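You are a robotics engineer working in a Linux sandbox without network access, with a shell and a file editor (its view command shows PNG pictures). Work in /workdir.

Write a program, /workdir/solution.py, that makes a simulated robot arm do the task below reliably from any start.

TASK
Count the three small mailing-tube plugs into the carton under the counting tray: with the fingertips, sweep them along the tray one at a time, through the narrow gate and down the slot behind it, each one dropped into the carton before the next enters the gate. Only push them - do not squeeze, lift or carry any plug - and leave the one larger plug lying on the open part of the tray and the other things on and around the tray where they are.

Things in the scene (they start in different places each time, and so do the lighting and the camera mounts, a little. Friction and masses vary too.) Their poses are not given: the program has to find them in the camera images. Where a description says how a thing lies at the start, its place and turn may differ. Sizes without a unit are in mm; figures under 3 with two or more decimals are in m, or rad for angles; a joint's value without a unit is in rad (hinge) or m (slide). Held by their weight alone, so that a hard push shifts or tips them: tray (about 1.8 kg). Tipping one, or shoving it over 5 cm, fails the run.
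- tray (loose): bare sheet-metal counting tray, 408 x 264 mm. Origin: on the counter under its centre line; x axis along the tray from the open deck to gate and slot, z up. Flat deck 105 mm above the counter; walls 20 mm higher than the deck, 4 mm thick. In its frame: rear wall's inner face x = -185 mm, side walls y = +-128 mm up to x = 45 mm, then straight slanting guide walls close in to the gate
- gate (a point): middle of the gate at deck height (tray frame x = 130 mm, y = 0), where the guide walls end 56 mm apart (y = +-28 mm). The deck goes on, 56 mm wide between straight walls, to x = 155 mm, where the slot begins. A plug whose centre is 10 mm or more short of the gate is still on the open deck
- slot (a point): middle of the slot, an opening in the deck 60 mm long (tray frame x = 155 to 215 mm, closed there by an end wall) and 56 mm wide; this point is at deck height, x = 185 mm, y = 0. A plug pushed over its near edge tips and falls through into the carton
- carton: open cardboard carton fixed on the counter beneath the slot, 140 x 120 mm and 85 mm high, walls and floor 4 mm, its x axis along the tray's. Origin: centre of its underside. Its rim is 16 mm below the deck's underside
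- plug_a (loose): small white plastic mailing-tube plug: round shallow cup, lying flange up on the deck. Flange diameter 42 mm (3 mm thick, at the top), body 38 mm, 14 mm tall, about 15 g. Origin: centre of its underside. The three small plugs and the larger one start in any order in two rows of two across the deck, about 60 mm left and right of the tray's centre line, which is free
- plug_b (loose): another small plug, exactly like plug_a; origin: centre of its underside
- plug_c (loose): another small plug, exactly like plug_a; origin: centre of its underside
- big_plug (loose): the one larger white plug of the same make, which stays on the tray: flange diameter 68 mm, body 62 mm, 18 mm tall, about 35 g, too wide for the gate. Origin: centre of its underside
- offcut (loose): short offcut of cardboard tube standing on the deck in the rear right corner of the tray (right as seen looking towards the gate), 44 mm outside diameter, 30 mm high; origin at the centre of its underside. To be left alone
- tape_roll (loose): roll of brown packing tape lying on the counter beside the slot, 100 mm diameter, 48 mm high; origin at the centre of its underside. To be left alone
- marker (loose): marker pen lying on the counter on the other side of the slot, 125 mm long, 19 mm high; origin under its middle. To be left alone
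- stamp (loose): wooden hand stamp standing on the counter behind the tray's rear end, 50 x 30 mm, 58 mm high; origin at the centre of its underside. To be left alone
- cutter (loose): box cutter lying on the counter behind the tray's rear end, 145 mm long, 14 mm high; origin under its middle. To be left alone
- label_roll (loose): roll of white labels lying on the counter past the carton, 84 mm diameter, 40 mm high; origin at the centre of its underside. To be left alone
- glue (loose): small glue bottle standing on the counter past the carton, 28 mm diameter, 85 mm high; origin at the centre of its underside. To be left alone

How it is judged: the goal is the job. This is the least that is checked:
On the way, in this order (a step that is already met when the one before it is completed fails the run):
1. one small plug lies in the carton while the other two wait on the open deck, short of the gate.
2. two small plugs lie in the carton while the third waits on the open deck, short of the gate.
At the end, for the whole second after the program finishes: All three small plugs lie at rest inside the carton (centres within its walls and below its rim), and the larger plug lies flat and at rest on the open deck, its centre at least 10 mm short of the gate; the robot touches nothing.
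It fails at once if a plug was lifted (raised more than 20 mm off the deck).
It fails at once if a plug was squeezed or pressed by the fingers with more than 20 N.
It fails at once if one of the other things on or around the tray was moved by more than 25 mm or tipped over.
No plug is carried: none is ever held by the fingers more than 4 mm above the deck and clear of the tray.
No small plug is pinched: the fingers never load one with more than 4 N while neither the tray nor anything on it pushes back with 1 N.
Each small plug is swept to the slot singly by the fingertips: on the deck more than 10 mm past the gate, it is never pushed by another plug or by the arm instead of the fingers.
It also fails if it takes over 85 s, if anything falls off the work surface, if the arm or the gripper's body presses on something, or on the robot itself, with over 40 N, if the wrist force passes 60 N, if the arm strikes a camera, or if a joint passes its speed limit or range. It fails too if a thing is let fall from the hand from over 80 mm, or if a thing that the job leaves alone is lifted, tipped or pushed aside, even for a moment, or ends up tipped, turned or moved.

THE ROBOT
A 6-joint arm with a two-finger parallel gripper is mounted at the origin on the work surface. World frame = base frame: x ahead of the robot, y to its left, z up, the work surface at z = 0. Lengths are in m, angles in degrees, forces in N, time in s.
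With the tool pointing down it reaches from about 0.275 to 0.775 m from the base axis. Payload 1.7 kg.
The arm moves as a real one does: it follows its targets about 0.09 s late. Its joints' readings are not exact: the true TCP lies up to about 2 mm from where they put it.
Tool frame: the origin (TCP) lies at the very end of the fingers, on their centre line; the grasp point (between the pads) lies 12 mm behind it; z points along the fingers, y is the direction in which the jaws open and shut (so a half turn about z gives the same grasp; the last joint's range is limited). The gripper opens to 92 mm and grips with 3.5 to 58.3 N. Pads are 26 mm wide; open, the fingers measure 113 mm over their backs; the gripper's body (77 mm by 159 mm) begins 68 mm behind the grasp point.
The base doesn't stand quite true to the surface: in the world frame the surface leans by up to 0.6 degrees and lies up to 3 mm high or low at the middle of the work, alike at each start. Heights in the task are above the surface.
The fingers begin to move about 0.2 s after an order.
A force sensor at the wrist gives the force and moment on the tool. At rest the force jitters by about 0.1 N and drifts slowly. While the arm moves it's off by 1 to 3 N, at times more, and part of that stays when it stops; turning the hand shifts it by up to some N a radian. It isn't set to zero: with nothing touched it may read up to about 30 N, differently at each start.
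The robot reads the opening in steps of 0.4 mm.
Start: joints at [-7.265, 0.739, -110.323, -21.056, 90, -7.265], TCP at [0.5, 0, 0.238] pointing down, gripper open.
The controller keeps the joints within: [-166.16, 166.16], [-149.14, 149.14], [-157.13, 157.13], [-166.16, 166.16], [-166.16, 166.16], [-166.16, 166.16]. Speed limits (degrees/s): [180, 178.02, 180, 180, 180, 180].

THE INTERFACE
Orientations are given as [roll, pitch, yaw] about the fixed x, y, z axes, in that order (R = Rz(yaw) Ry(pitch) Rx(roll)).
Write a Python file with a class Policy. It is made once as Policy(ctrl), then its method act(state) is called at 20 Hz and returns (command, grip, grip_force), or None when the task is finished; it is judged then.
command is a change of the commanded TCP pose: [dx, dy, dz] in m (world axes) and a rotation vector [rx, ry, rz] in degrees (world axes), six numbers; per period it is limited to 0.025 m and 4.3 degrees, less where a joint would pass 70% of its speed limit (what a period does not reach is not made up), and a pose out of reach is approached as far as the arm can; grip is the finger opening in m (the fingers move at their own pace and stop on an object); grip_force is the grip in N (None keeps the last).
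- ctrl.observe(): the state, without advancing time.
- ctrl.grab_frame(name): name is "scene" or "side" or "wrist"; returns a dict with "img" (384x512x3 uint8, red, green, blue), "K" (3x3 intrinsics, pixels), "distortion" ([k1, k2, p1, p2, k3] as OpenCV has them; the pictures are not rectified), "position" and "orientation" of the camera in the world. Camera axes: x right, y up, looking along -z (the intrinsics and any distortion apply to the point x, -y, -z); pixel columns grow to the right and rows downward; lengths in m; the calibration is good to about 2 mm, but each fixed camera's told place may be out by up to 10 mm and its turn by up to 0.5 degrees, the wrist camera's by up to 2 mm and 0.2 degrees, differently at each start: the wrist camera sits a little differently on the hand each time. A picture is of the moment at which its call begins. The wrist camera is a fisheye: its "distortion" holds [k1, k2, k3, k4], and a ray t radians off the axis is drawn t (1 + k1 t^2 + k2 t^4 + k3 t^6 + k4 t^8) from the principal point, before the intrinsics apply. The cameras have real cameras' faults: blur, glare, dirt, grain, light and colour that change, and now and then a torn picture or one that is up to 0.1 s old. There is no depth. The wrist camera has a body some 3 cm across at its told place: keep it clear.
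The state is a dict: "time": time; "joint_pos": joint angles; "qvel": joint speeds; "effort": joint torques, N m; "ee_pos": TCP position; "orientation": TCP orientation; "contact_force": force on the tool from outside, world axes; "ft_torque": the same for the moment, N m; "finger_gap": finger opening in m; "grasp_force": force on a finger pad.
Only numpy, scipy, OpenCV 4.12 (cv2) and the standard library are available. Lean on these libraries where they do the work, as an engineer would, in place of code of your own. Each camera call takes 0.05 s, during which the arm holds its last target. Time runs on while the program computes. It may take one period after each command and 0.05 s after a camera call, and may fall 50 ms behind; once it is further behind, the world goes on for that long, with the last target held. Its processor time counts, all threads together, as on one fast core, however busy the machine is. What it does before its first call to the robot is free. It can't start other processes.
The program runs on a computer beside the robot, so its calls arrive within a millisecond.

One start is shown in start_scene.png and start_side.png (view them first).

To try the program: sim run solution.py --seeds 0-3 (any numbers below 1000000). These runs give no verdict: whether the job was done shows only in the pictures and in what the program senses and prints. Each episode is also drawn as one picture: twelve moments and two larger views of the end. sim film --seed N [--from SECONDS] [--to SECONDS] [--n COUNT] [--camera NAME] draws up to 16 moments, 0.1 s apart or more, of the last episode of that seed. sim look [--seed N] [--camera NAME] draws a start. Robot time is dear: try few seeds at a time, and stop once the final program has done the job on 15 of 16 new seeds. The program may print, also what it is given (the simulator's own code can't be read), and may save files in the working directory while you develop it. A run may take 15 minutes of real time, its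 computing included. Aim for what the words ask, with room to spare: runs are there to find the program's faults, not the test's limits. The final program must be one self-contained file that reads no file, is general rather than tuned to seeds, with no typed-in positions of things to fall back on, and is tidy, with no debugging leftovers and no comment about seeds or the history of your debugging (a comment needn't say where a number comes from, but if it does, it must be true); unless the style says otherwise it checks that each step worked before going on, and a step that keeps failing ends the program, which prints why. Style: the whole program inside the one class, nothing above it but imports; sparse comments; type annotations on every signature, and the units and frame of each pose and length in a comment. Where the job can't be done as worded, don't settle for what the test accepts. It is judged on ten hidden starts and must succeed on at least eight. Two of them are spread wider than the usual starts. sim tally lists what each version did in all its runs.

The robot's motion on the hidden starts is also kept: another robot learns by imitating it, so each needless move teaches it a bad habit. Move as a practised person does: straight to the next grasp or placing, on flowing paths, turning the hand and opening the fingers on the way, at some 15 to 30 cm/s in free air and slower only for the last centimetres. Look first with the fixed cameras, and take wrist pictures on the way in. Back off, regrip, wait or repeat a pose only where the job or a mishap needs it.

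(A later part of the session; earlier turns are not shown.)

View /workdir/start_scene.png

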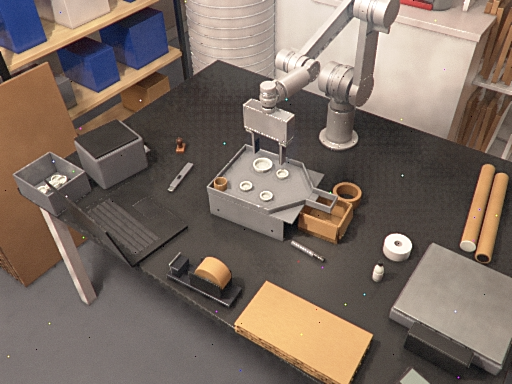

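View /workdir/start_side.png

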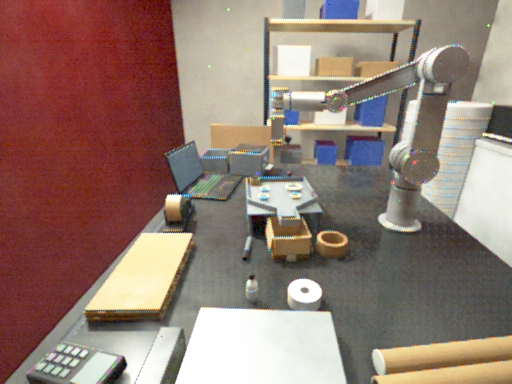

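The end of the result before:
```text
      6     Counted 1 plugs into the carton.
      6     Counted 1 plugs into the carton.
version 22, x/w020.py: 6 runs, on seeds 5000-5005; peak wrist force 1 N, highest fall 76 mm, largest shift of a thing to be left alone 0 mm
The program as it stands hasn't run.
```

```bash
cd /workdir; sim tally | tail -3; sim film --seed 5001 --from 3.2 --to 4.7 --n 16 --camera wrist
```

```text
version 21, x/w014.py: 6 runs, on seeds 5000-5005; peak wrist force 1 N, highest fall 70 mm, largest shift of a thing to be left alone 0 mm
version 22, x/w020.py: 6 runs, on seeds 5000-5005; peak wrist force 1 N, highest fall 76 mm, largest shift of a thing to be left alone 0 mm
The program as it stands hasn't run.
picture: /workdir/pics/part_1_5001.png
```

```bash
cd /workdir; cat > tip.py <<'E'
import numpy as np
def run(v,mu,k2=160e-6,hc=.0075):
    x,z,th,vx,vz,w=0.,hc,0.,v,0.,0.; dt=2e-5; t=0; last=None; lf=0; K=2e5; D=300
    while True:
        c,s=np.cos(th),np.sin(th); tx,tz=c,-s; nx,nz=s,c   # underside tangent and normal, th = nose down
        u=-x*tx-z*tz; pen=hc-(x*nx+z*nz); ax,az,al=0,-9.81,0
        if u>-.019 and pen>0:
            px,pz=vx+w*(-z),vz-w*(-x); N=max(K*pen-D*(px*nx+pz*nz),0); f=-mu*N*np.tanh((px*tx+pz*tz)/.002)
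            fx,fz=N*nx+f*tx,N*nz+f*tz; ax+=fx; az+=fz; al+=((-z)*fx-(-x)*fz)/k2
            if N>0: last=(z,th,t)
        p=v*t-.0185-(x-.0185*c+.0035*s)
        if p>0 and t<.013/v+.02*(v>.05): ax+=K*p; al+=K*p*(.0185*s+.0035*c)/k2; lf=t
        vx+=ax*dt;vz+=az*dt;w+=al*dt;x+=vx*dt;z+=vz*dt;th+=w*dt;t+=dt
        low=z-max(.019*abs(s)+hc*c,.021*abs(s)-(.014-hc)*c)
        if low<-.101: return 'leave %.0f deg, COM drop to first touch %.0f, to lying flat %.0f, fingers off %.2f s earlier'%(np.degrees(last[1]),(last[0]-z)*1e3,(last[0]+.101-.007)*1e3,last[2]-lf)
for mu in (.2,.35,.55):
    for v in (.010,.020,.045,.085,.13): print(mu,v,run(v,mu))
E
python3 tip.py
```

View /workdir/pics/part_1_5001.png

```text
0.2 0.01 leave 50 deg, COM drop to first touch 80, to lying flat 95, fingers off 0.18 s earlier
0.2 0.02 leave 50 deg, COM drop to first touch 81, to lying flat 95, fingers off 0.15 s earlier
0.2 0.045 leave 50 deg, COM drop to first touch 82, to lying flat 96, fingers off 0.10 s earlier
0.2 0.085 leave 49 deg, COM drop to first touch 85, to lying flat 96, fingers off 0.07 s earlier
0.2 0.13 leave 44 deg, COM drop to first touch 85, to lying flat 95, fingers off 0.07 s earlier
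0.35 0.01 leave 55 deg, COM drop to first touch 84, to lying flat 96, fingers off 0.17 s earlier
0.35 0.02 leave 54 deg, COM drop to first touch 84, to lying flat 96, fingers off 0.14 s earlier
0.35 0.045 leave 54 deg, COM drop to first touch 85, to lying flat 96, fingers off 0.11 s earlier
0.35 0.085 leave 52 deg, COM drop to first touch 89, to lying flat 96, fingers off 0.07 s earlier
0.35 0.13 leave 49 deg, COM drop to first touch 92, to lying flat 96, fingers off 0.07 s earlier
0.55 0.01 leave 58 deg, COM drop to first touch 89, to lying flat 97, fingers off 0.17 s earlier
0.55 0.02 leave 58 deg, COM drop to first touch 89, to lying flat 97, fingers off 0.14 s earlier
0.55 0.045 leave 57 deg, COM drop to first touch 91, to lying flat 97, fingers off 0.10 s earlier
0.55 0.085 leave 55 deg, COM drop to first touch 94, to lying flat 97, fingers off 0.08 s earlier
0.55 0.13 leave 52 deg, COM drop to first touch 97, to lying flat 96, fingers off 0.07 s earlier
```

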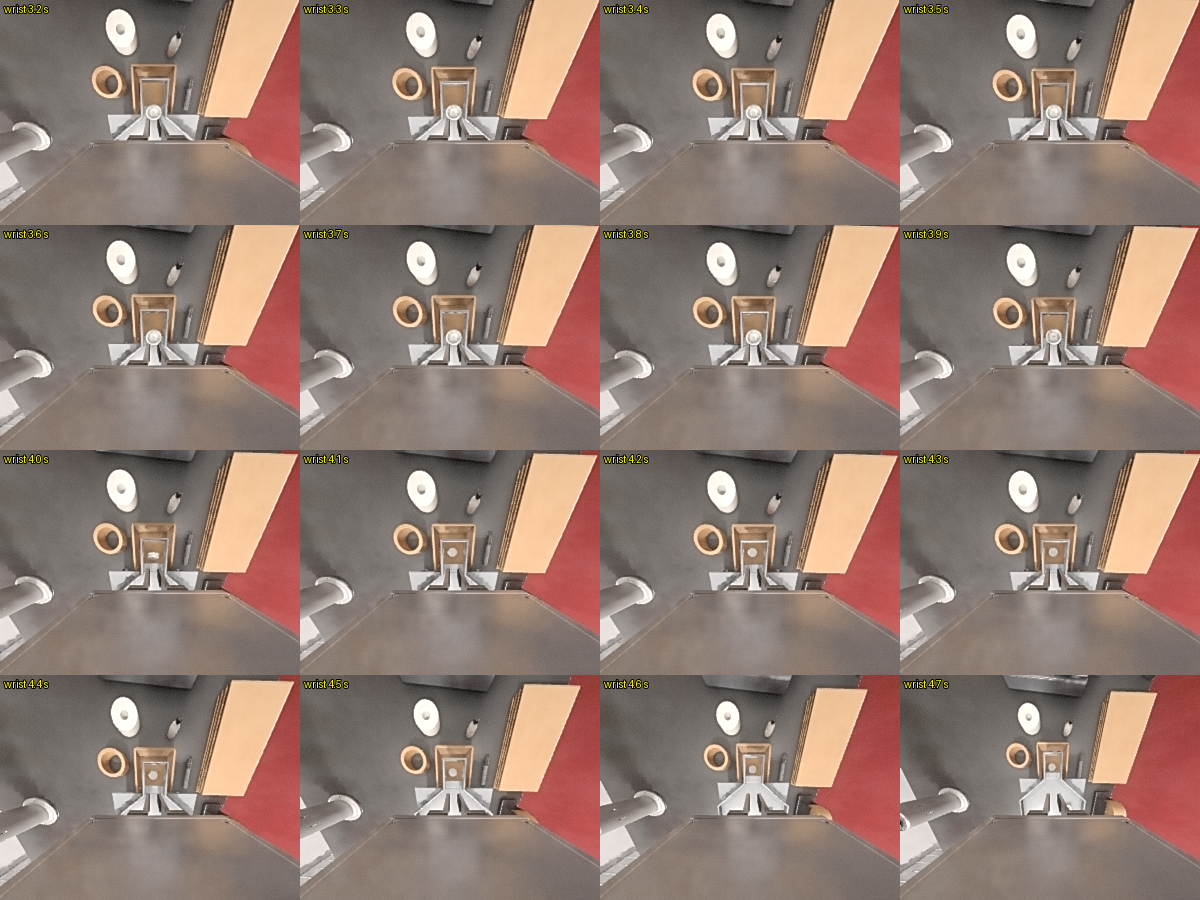

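```bash
cd /workdir; python3 t7.py; sim run solution.py --seeds 7000-7007 > c1.log;  sim run solution.py --seeds 7008-7015 > c2.log; cat c1.log c2.log | grep -v -e printed -e drawn | paste - - - | sed 's/(forces smoothed.*limit)//' | cut -c1-200; sim tally | tail -1
python3 - <<'E'
import re,cv2,numpy as np
fs=re.findall(r'seed (\d+) drawn, picture: (\S+)',open('c1.log').read()+open('c2.log').read())
for part in (0,1):
    ims=[]
    for s,f in fs[8*part:8*part+8]:
        a=cv2.imread(f); up=lambda x,w,h:cv2.resize(x,(w,h),interpolation=cv2.INTER_CUBIC)
        t=np.hstack([up(a[80:170,100:220],400,300),up(a[530:620,1000:1120],400,300)])
        b=np.hstack([up(a[680:980,150:450],400,400),up(a[850:1000,810:960],400,400)])
        im=np.vstack([t,b]); cv2.putText(im,s,(5,30),0,1,(0,0,255),2); ims.append(cv2.resize(im,None,fx=.8,fy=.8,interpolation=cv2.INTER_AREA))
    ims.append(np.zeros_like(ims[0]))
    cv2.imwrite(f'e{part}.png',np.vstack([np.hstack(ims[i:i+3]) for i in (0,3,6)]))
E
```

View /workdir/e0.png

View /workdir/e1.png

```text
wall big tube other plug-big standoff j6 rmax rmin dyaw step
[[  3.6   6.1   6.5   8.2   7.    3.5  43.5 453.9 338.    1.8   7.3]
 [  4.5   8.3   8.1  12.5   8.8   3.5  54.5 469.5 370.8   2.3   8.1]
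 [  5.9  11.3  11.1  15.1  13.8   4.4  64.8 499.4 395.5   2.6   8.9]
 [  7.5  25.2  95.1  58.7  36.    7.  101.2 611.  500.2   3.6  13.4]
 [  7.5 111.7 197.2 100.  121.5   7.  158.8 763.7 659.3   3.6  13.5]]
seed 7000: ran (17.57 s, 0.07 s of it while the program computed)	  peaks : {'wrist_N': 1.41, 'joint_speed': 0.51}	    Counted 3 plugs into the carton.
seed 7001: ran (16.92 s, 0.07 s of it while the program computed)	  peaks : {'wrist_N': 1.46, 'joint_speed': 0.52}	    Counted 3 plugs into the carton.
seed 7002: ran (17.73 s, 0.18 s of it while the program computed)	  peaks : {'wrist_N': 1.45, 'joint_speed': 0.46}	    Counted 3 plugs into the carton.
seed 7003: ran (17.8 s, 0.2 s of it while the program computed)	  peaks : {'wrist_N': 1.52, 'joint_speed': 0.45}	    Counted 3 plugs into the carton.
seed 7004: ran (16.3 s)	  peaks : {'wrist_N': 1.5, 'joint_speed': 0.51}	    Counted 3 plugs into the carton.
seed 7005: ran (16.37 s, 0.07 s of it while the program computed)	  peaks : {'wrist_N': 1.45, 'joint_speed': 0.44}	    Counted 3 plugs into the carton.
seed 7006: ran (17.36 s, 0.06 s of it while the program computed)	  peaks : {'wrist_N': 1.52, 'joint_speed': 0.42}	    Counted 3 plugs into the carton.
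seed 7007: ran (15.77 s, 0.07 s of it while the program computed)	  peaks : {'wrist_N': 1.49, 'joint_speed': 0.43}	    Counted 3 plugs into the carton.
8 run	seed 7008: ran (18.14 s, 0.14 s of it while the program computed)	  peaks : {'wrist_N': 1.46, 'joint_speed': 0.44}
    Mishap: a small plug cannot be found.	    Counted 3 plugs into the carton.	seed 7009: ran (15.82 s, 0.12 s of it while the program computed)
  peaks : {'wrist_N': 1.49, 'joint_speed': 0.52}	    Counted 3 plugs into the carton.	seed 7010: ran (18.22 s, 0.12 s of it while the program computed)
  peaks : {'wrist_N': 1.05, 'joint_speed': 0.48}	    Counted 3 plugs into the carton.	seed 7011: ran (17.2 s, 0.05 s of it while the program computed)
  peaks : {'wrist_N': 1.48, 'joint_speed': 0.45}	    Counted 3 plugs into the carton.	seed 7012: ran (17.63 s, 0.08 s of it while the program computed)
  peaks : {'wrist_N': 1.51, 'joint_speed': 0.52}	    Counted 3 plugs into the carton.	seed 7013: ran (15.69 s, 0.09 s of it while the program computed)
  peaks : {'wrist_N': 1.5, 'joint_speed': 0.51}	    Counted 3 plugs into the carton.	seed 7014: ran (17.3 s)
  peaks : {'wrist_N': 1.5, 'joint_speed': 0.45}	    Counted 3 plugs into the carton.	seed 7015: ran (16.87 s, 0.07 s of it while the program computed)
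  peaks : {'wrist_N': 1.13, 'joint_speed': 0.49}	    Counted 3 plugs into the carton.	8 run
version 23, solution.py as it stands: 16 runs, on seeds 7000-7015; peak wrist force 2 N, highest fall 76 mm, largest shift of a thing to be left alone 0 mm
```

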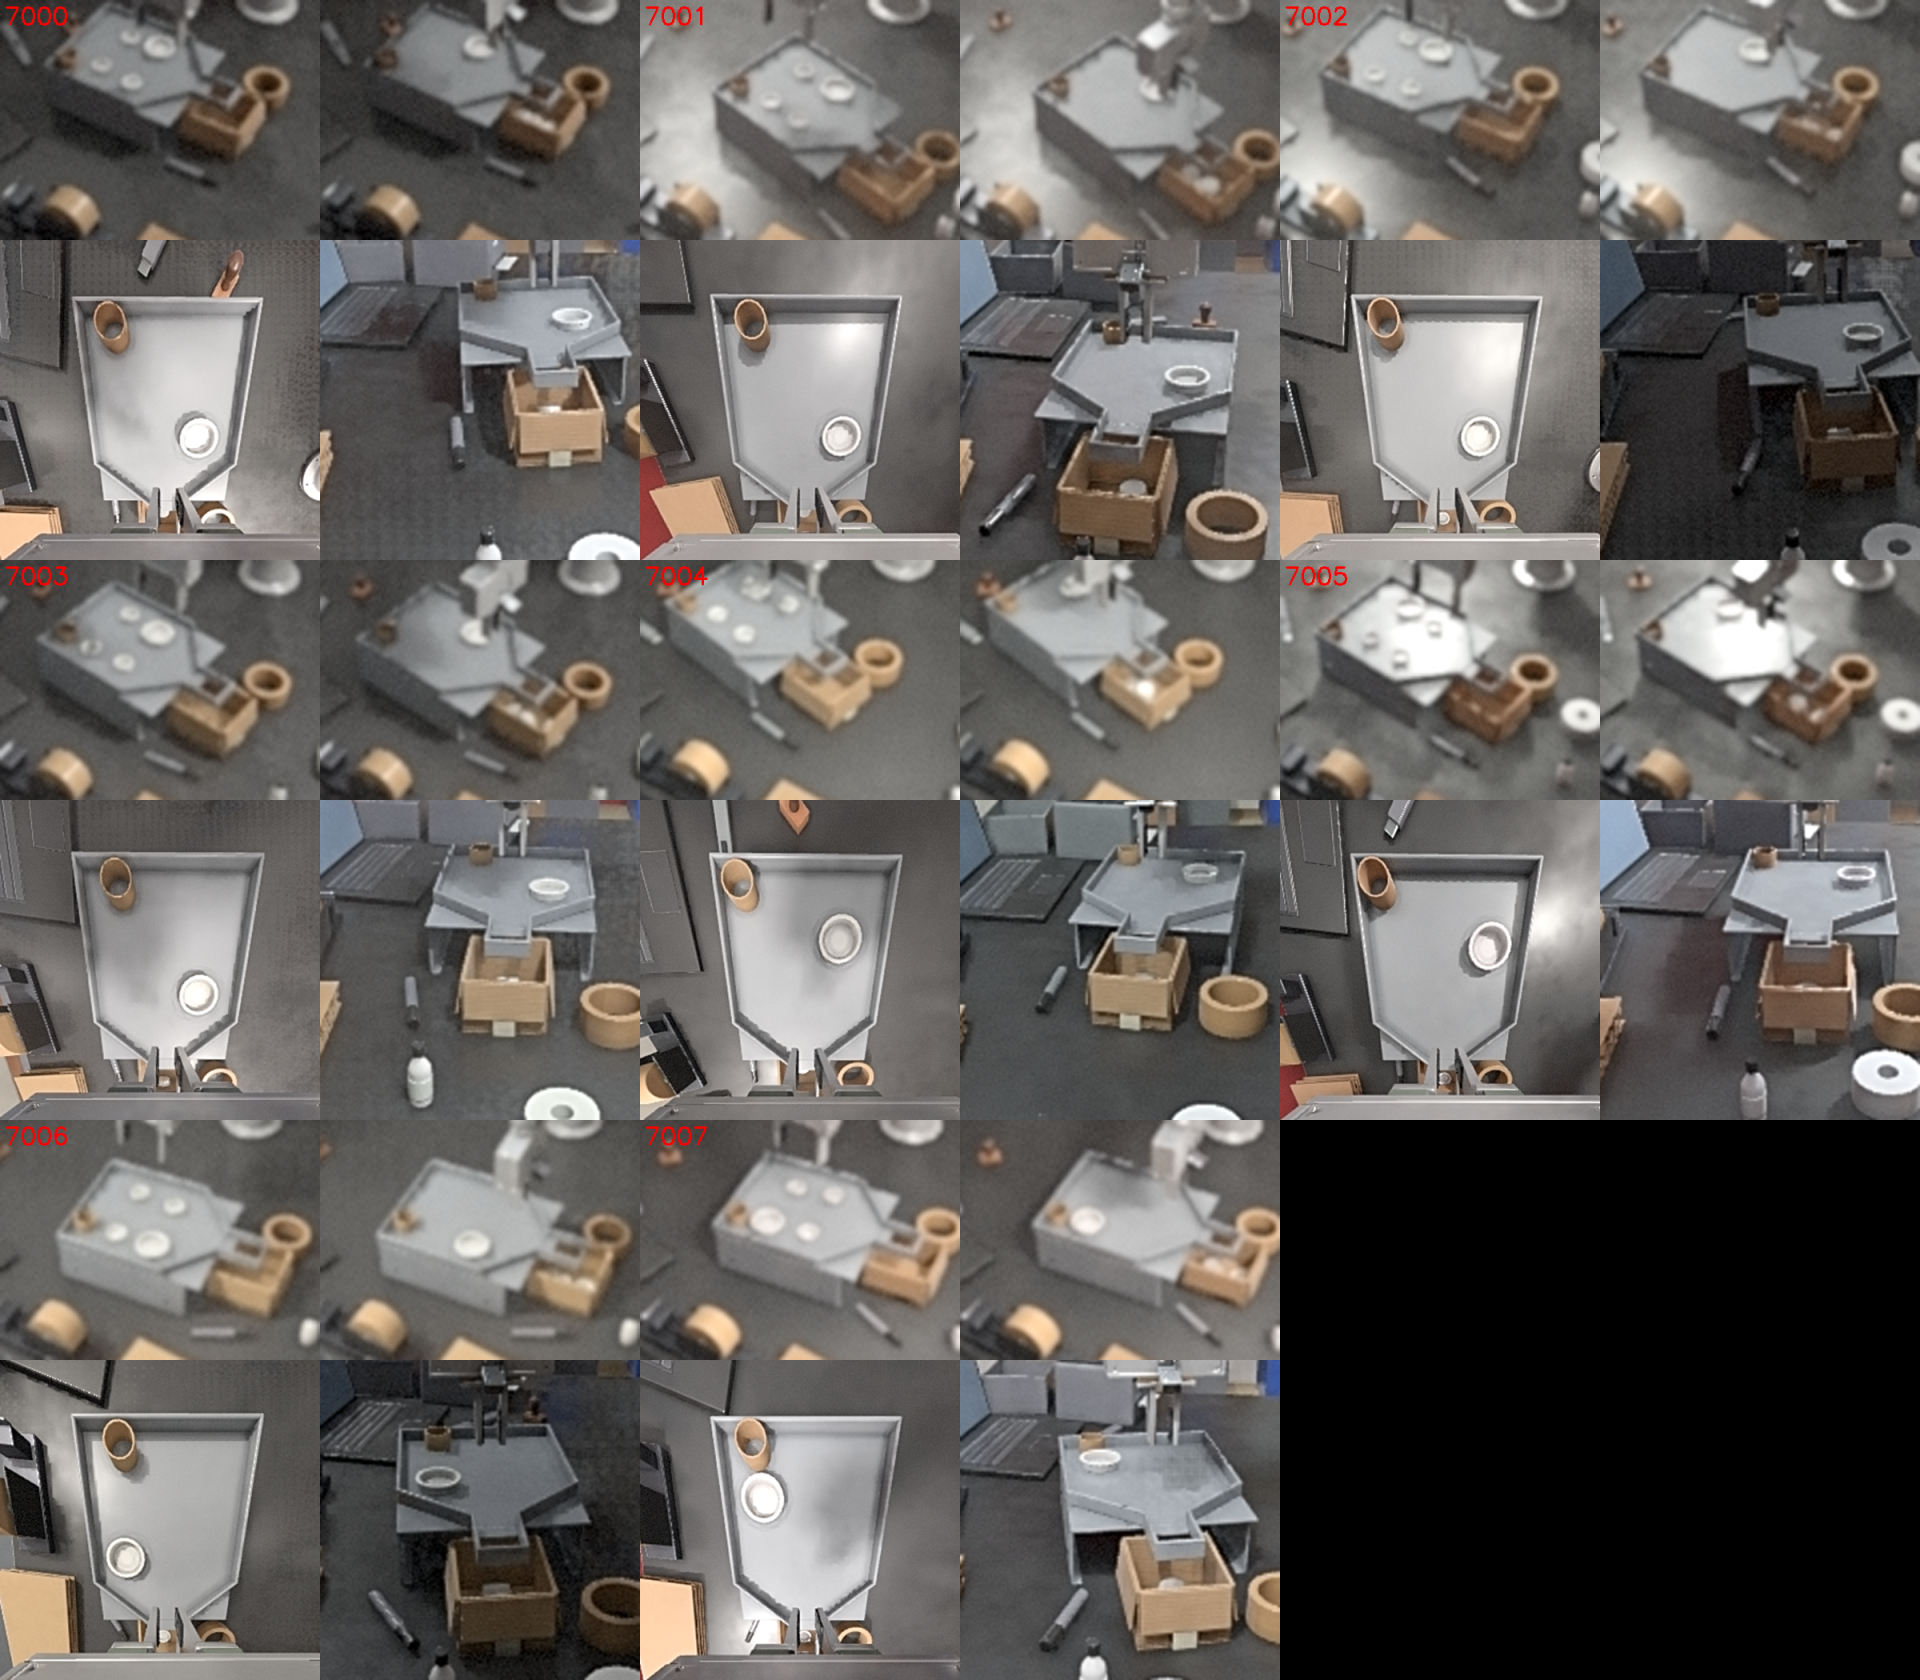

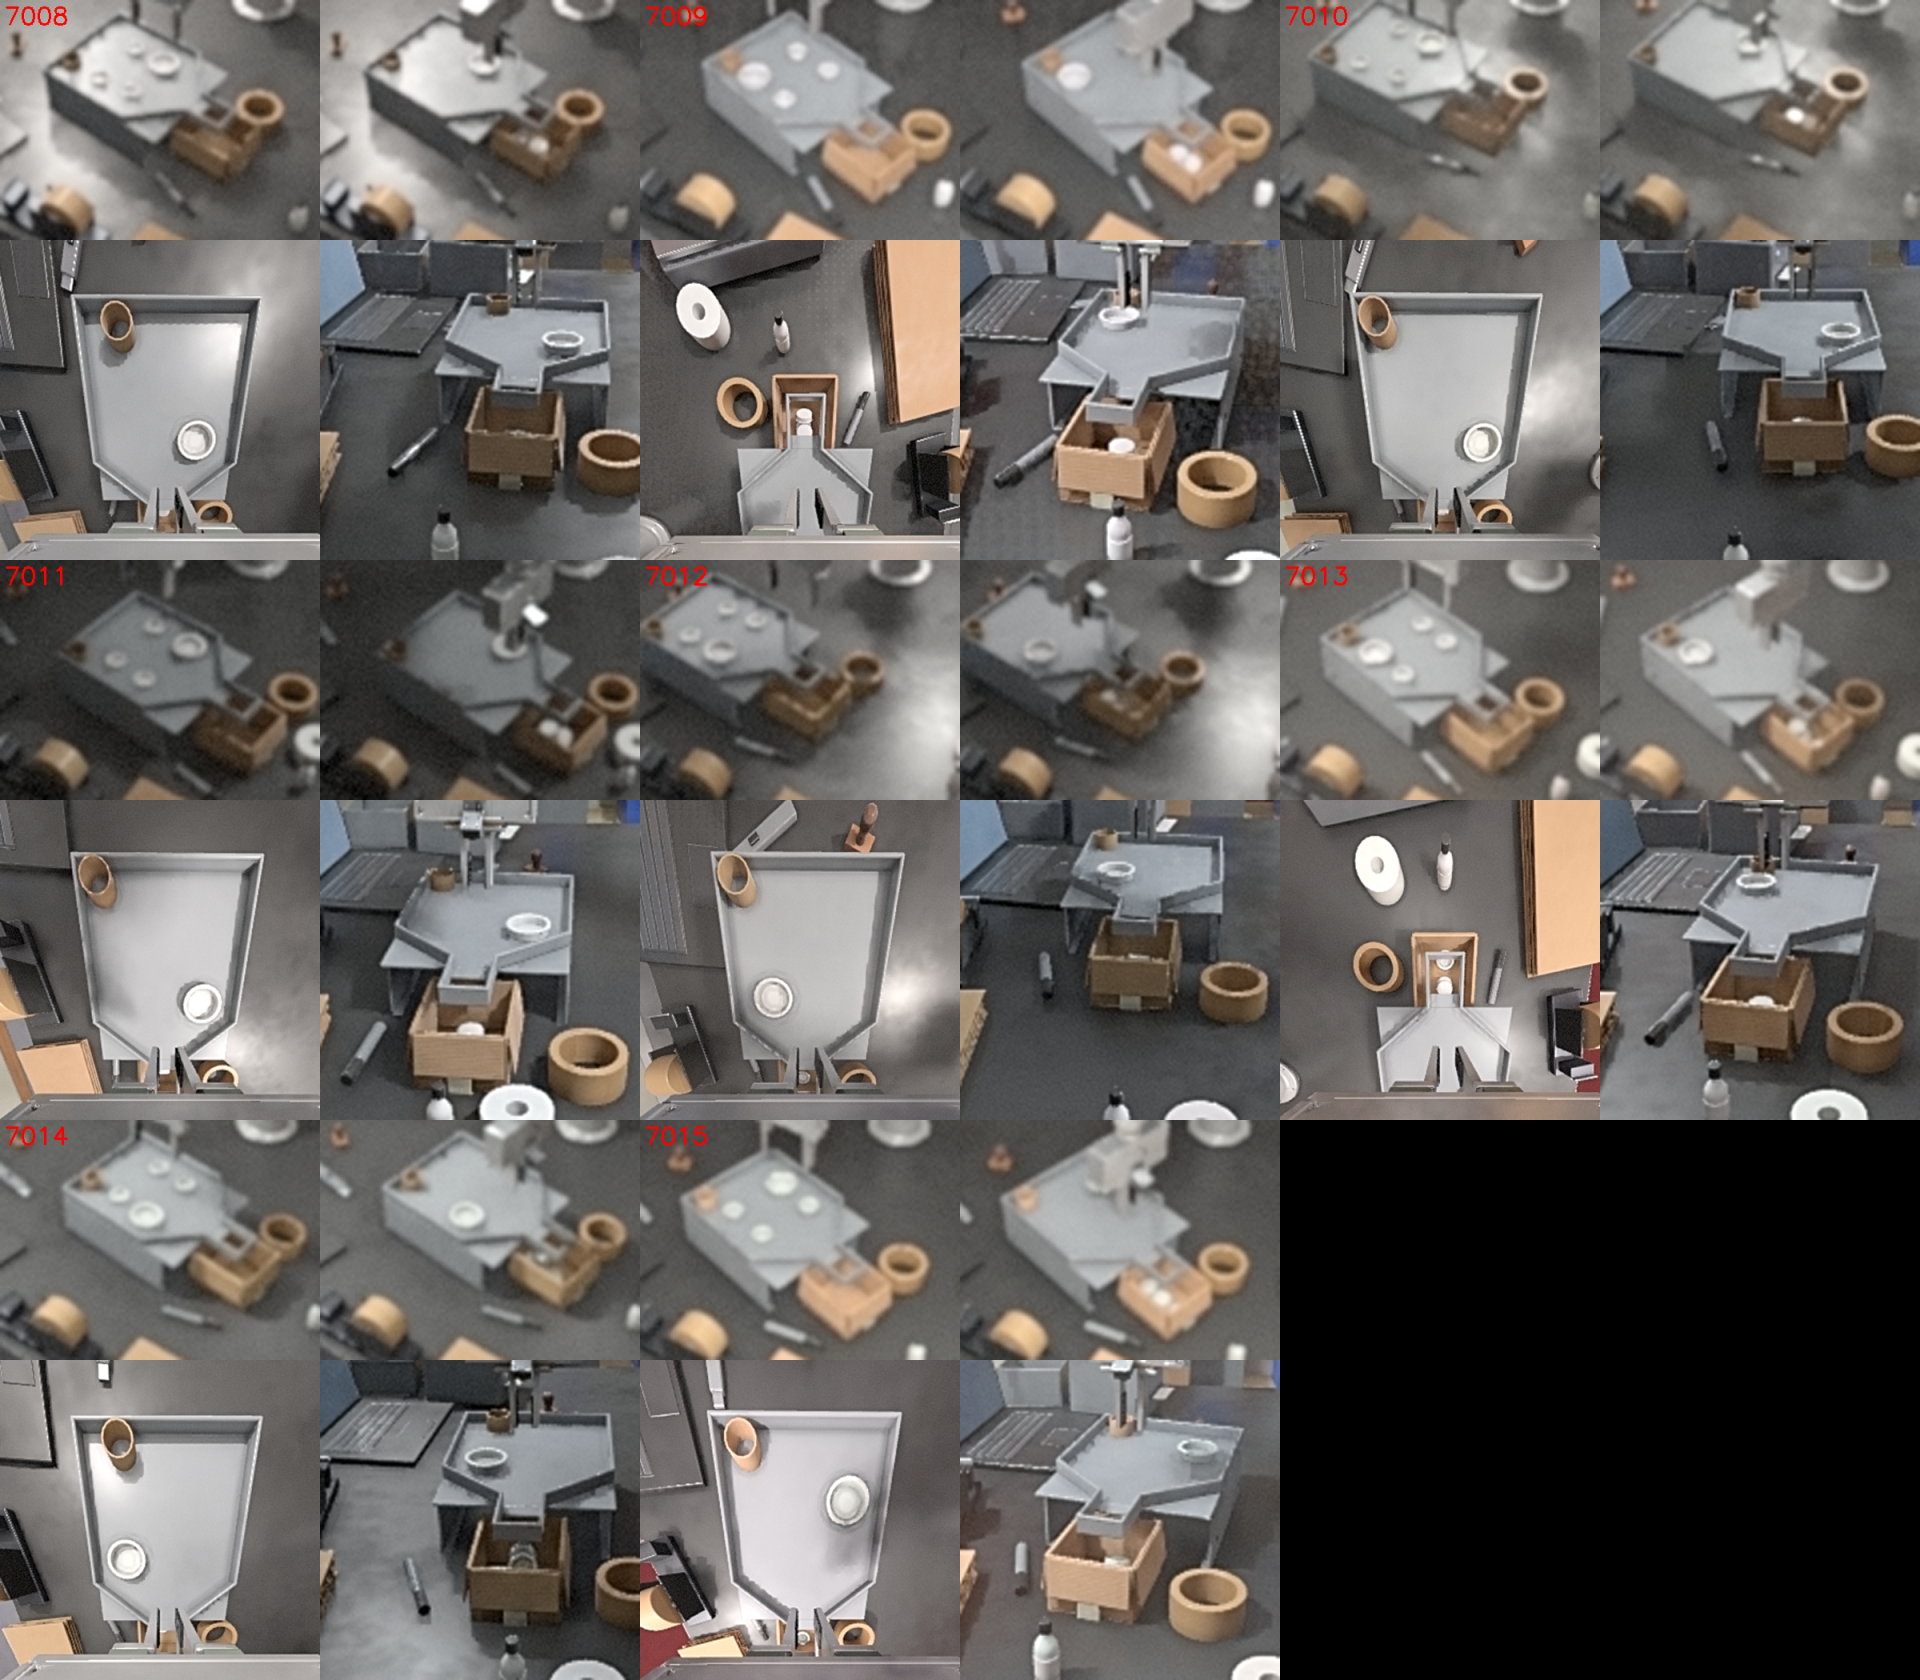

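```bash
cd /workdir; python3 - <<'E'
import re,subprocess,cv2,numpy as np
ims=[]
for s,T in re.findall(r'seed (\d+): ran \(([\d.]+) s',open('c1.log').read()+open('c2.log').read()):
    o=subprocess.run(f'sim film --seed {s} --from {float(T)-1.5:.2f} --to {T} --n 2 --camera scene',shell=True,capture_output=True,text=True).stdout
    a=cv2.imread(o.split()[-1]); 
    if not ims: print(a.shape)
    w=300 if a.shape[0]==225 else a.shape[1]//2; k=w/300
    cr=[a[int(105*k):int(175*k),x+int(160*k):x+int(230*k)] for x in (0,w)]
    d=cv2.GaussianBlur(cr[0].astype(np.float32)-cr[1],(0,0),1)
    ims.append(np.hstack([cv2.resize(c,(210,210),interpolation=cv2.INTER_CUBIC) for c in cr+[np.clip(abs(d)*5,0,255).astype(np.uint8)]]))
    cv2.putText(ims[-1],s,(3,18),0,.6,(0,0,255),2)
ims+=[np.zeros_like(ims[0])]*2
cv2.imwrite('o.png',np.vstack([np.hstack(ims[i:i+3]) for i in range(0,18,3)]))
E
```

View /workdir/o.png

```text
(450, 1200, 3)
```

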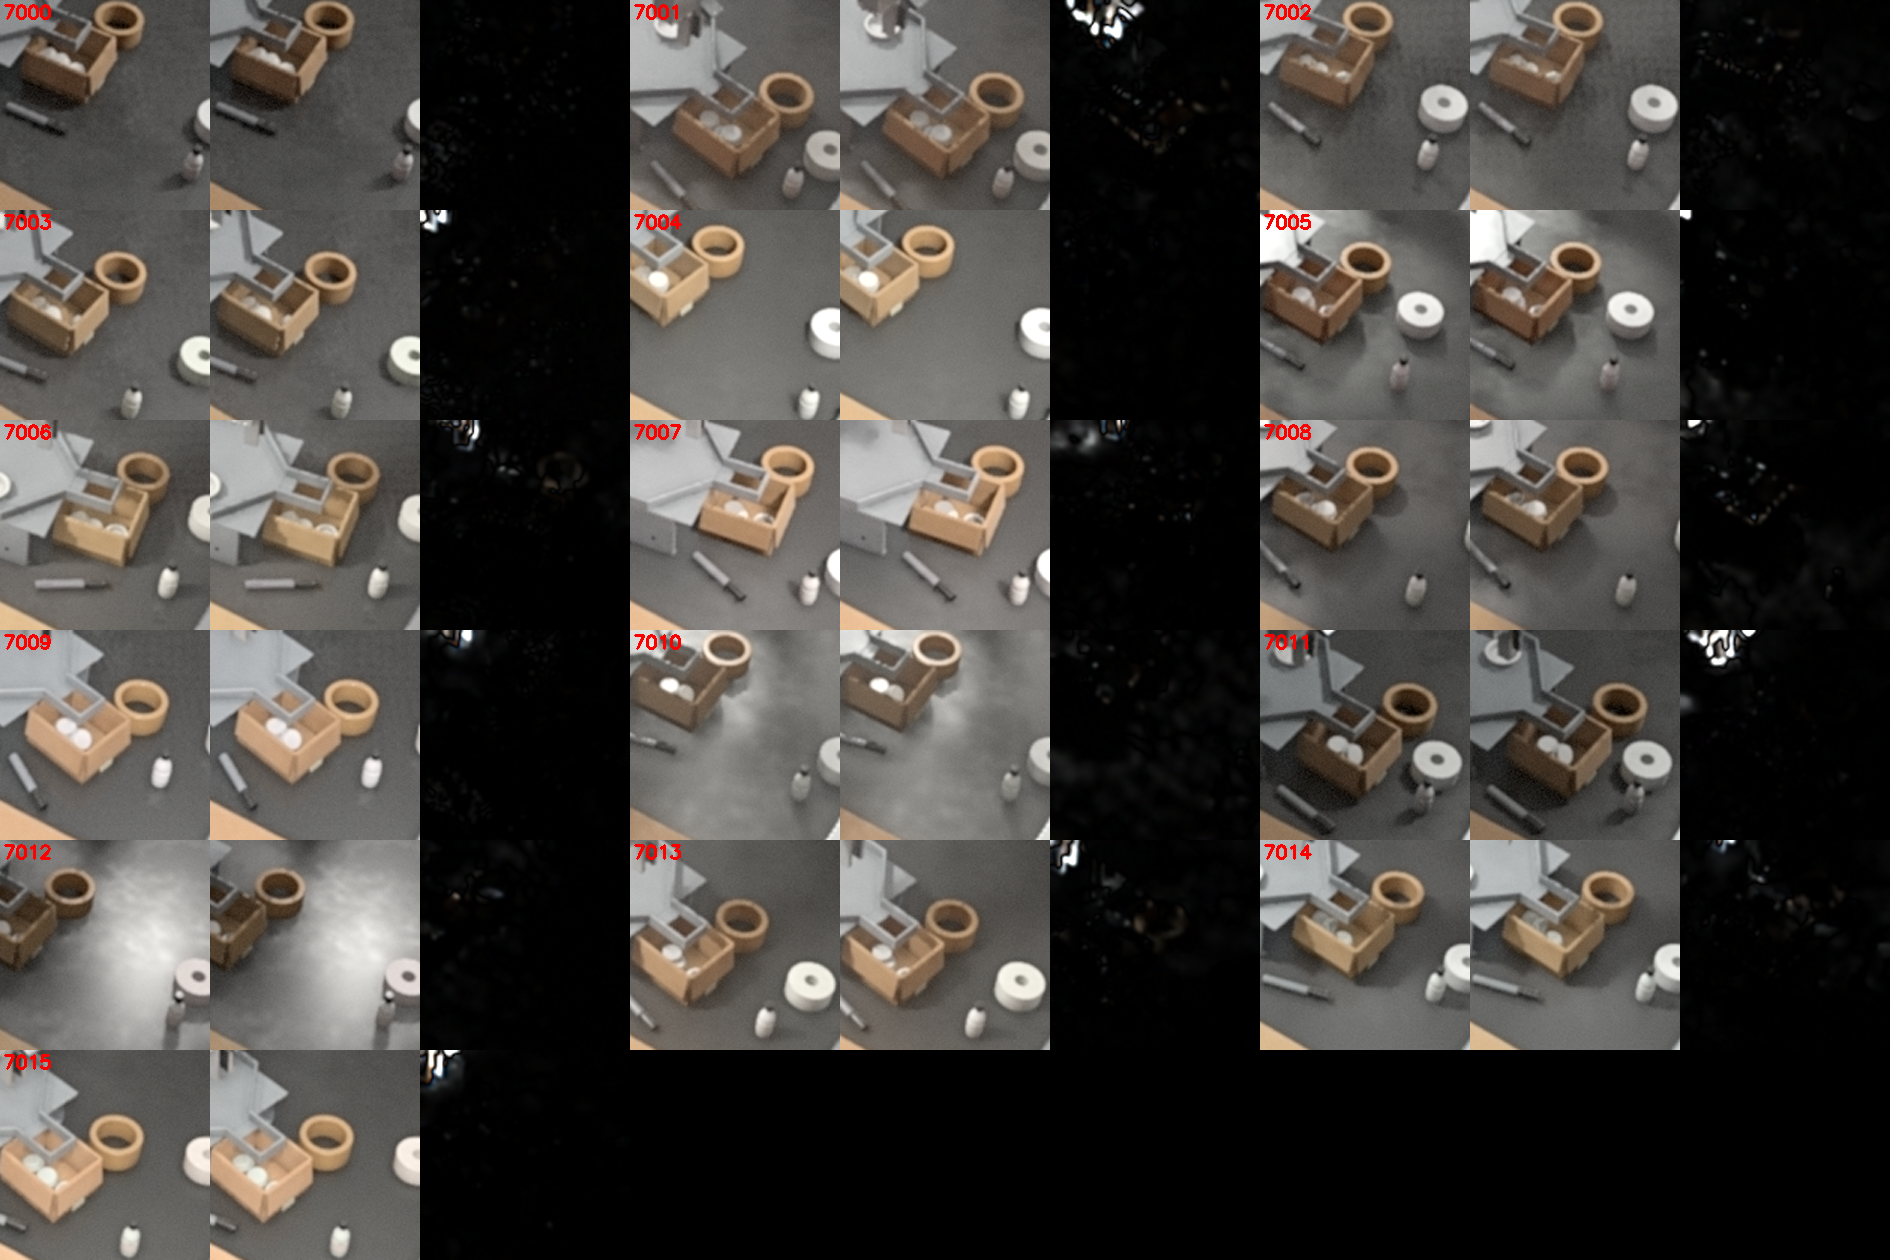

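```bash
cd /workdir; mkdir -p scratch; for f in *; do case $f in solution.py|start_scene.png|start_side.png|pics|scratch) ;; *) mv "$f" scratch/;; esac; done; ls; sim tally | tail -1; grep -n -i -e seed -e debug -e 'open(' solution.py; wc -l solution.py
```

```text
pics
scratch
solution.py
start_scene.png
start_side.png
version 23, solution.py as it stands: 16 runs, on seeds 7000-7015; peak wrist force 2 N, highest fall 76 mm, largest shift of a thing to be left alone 0 mm
515 solution.py
```

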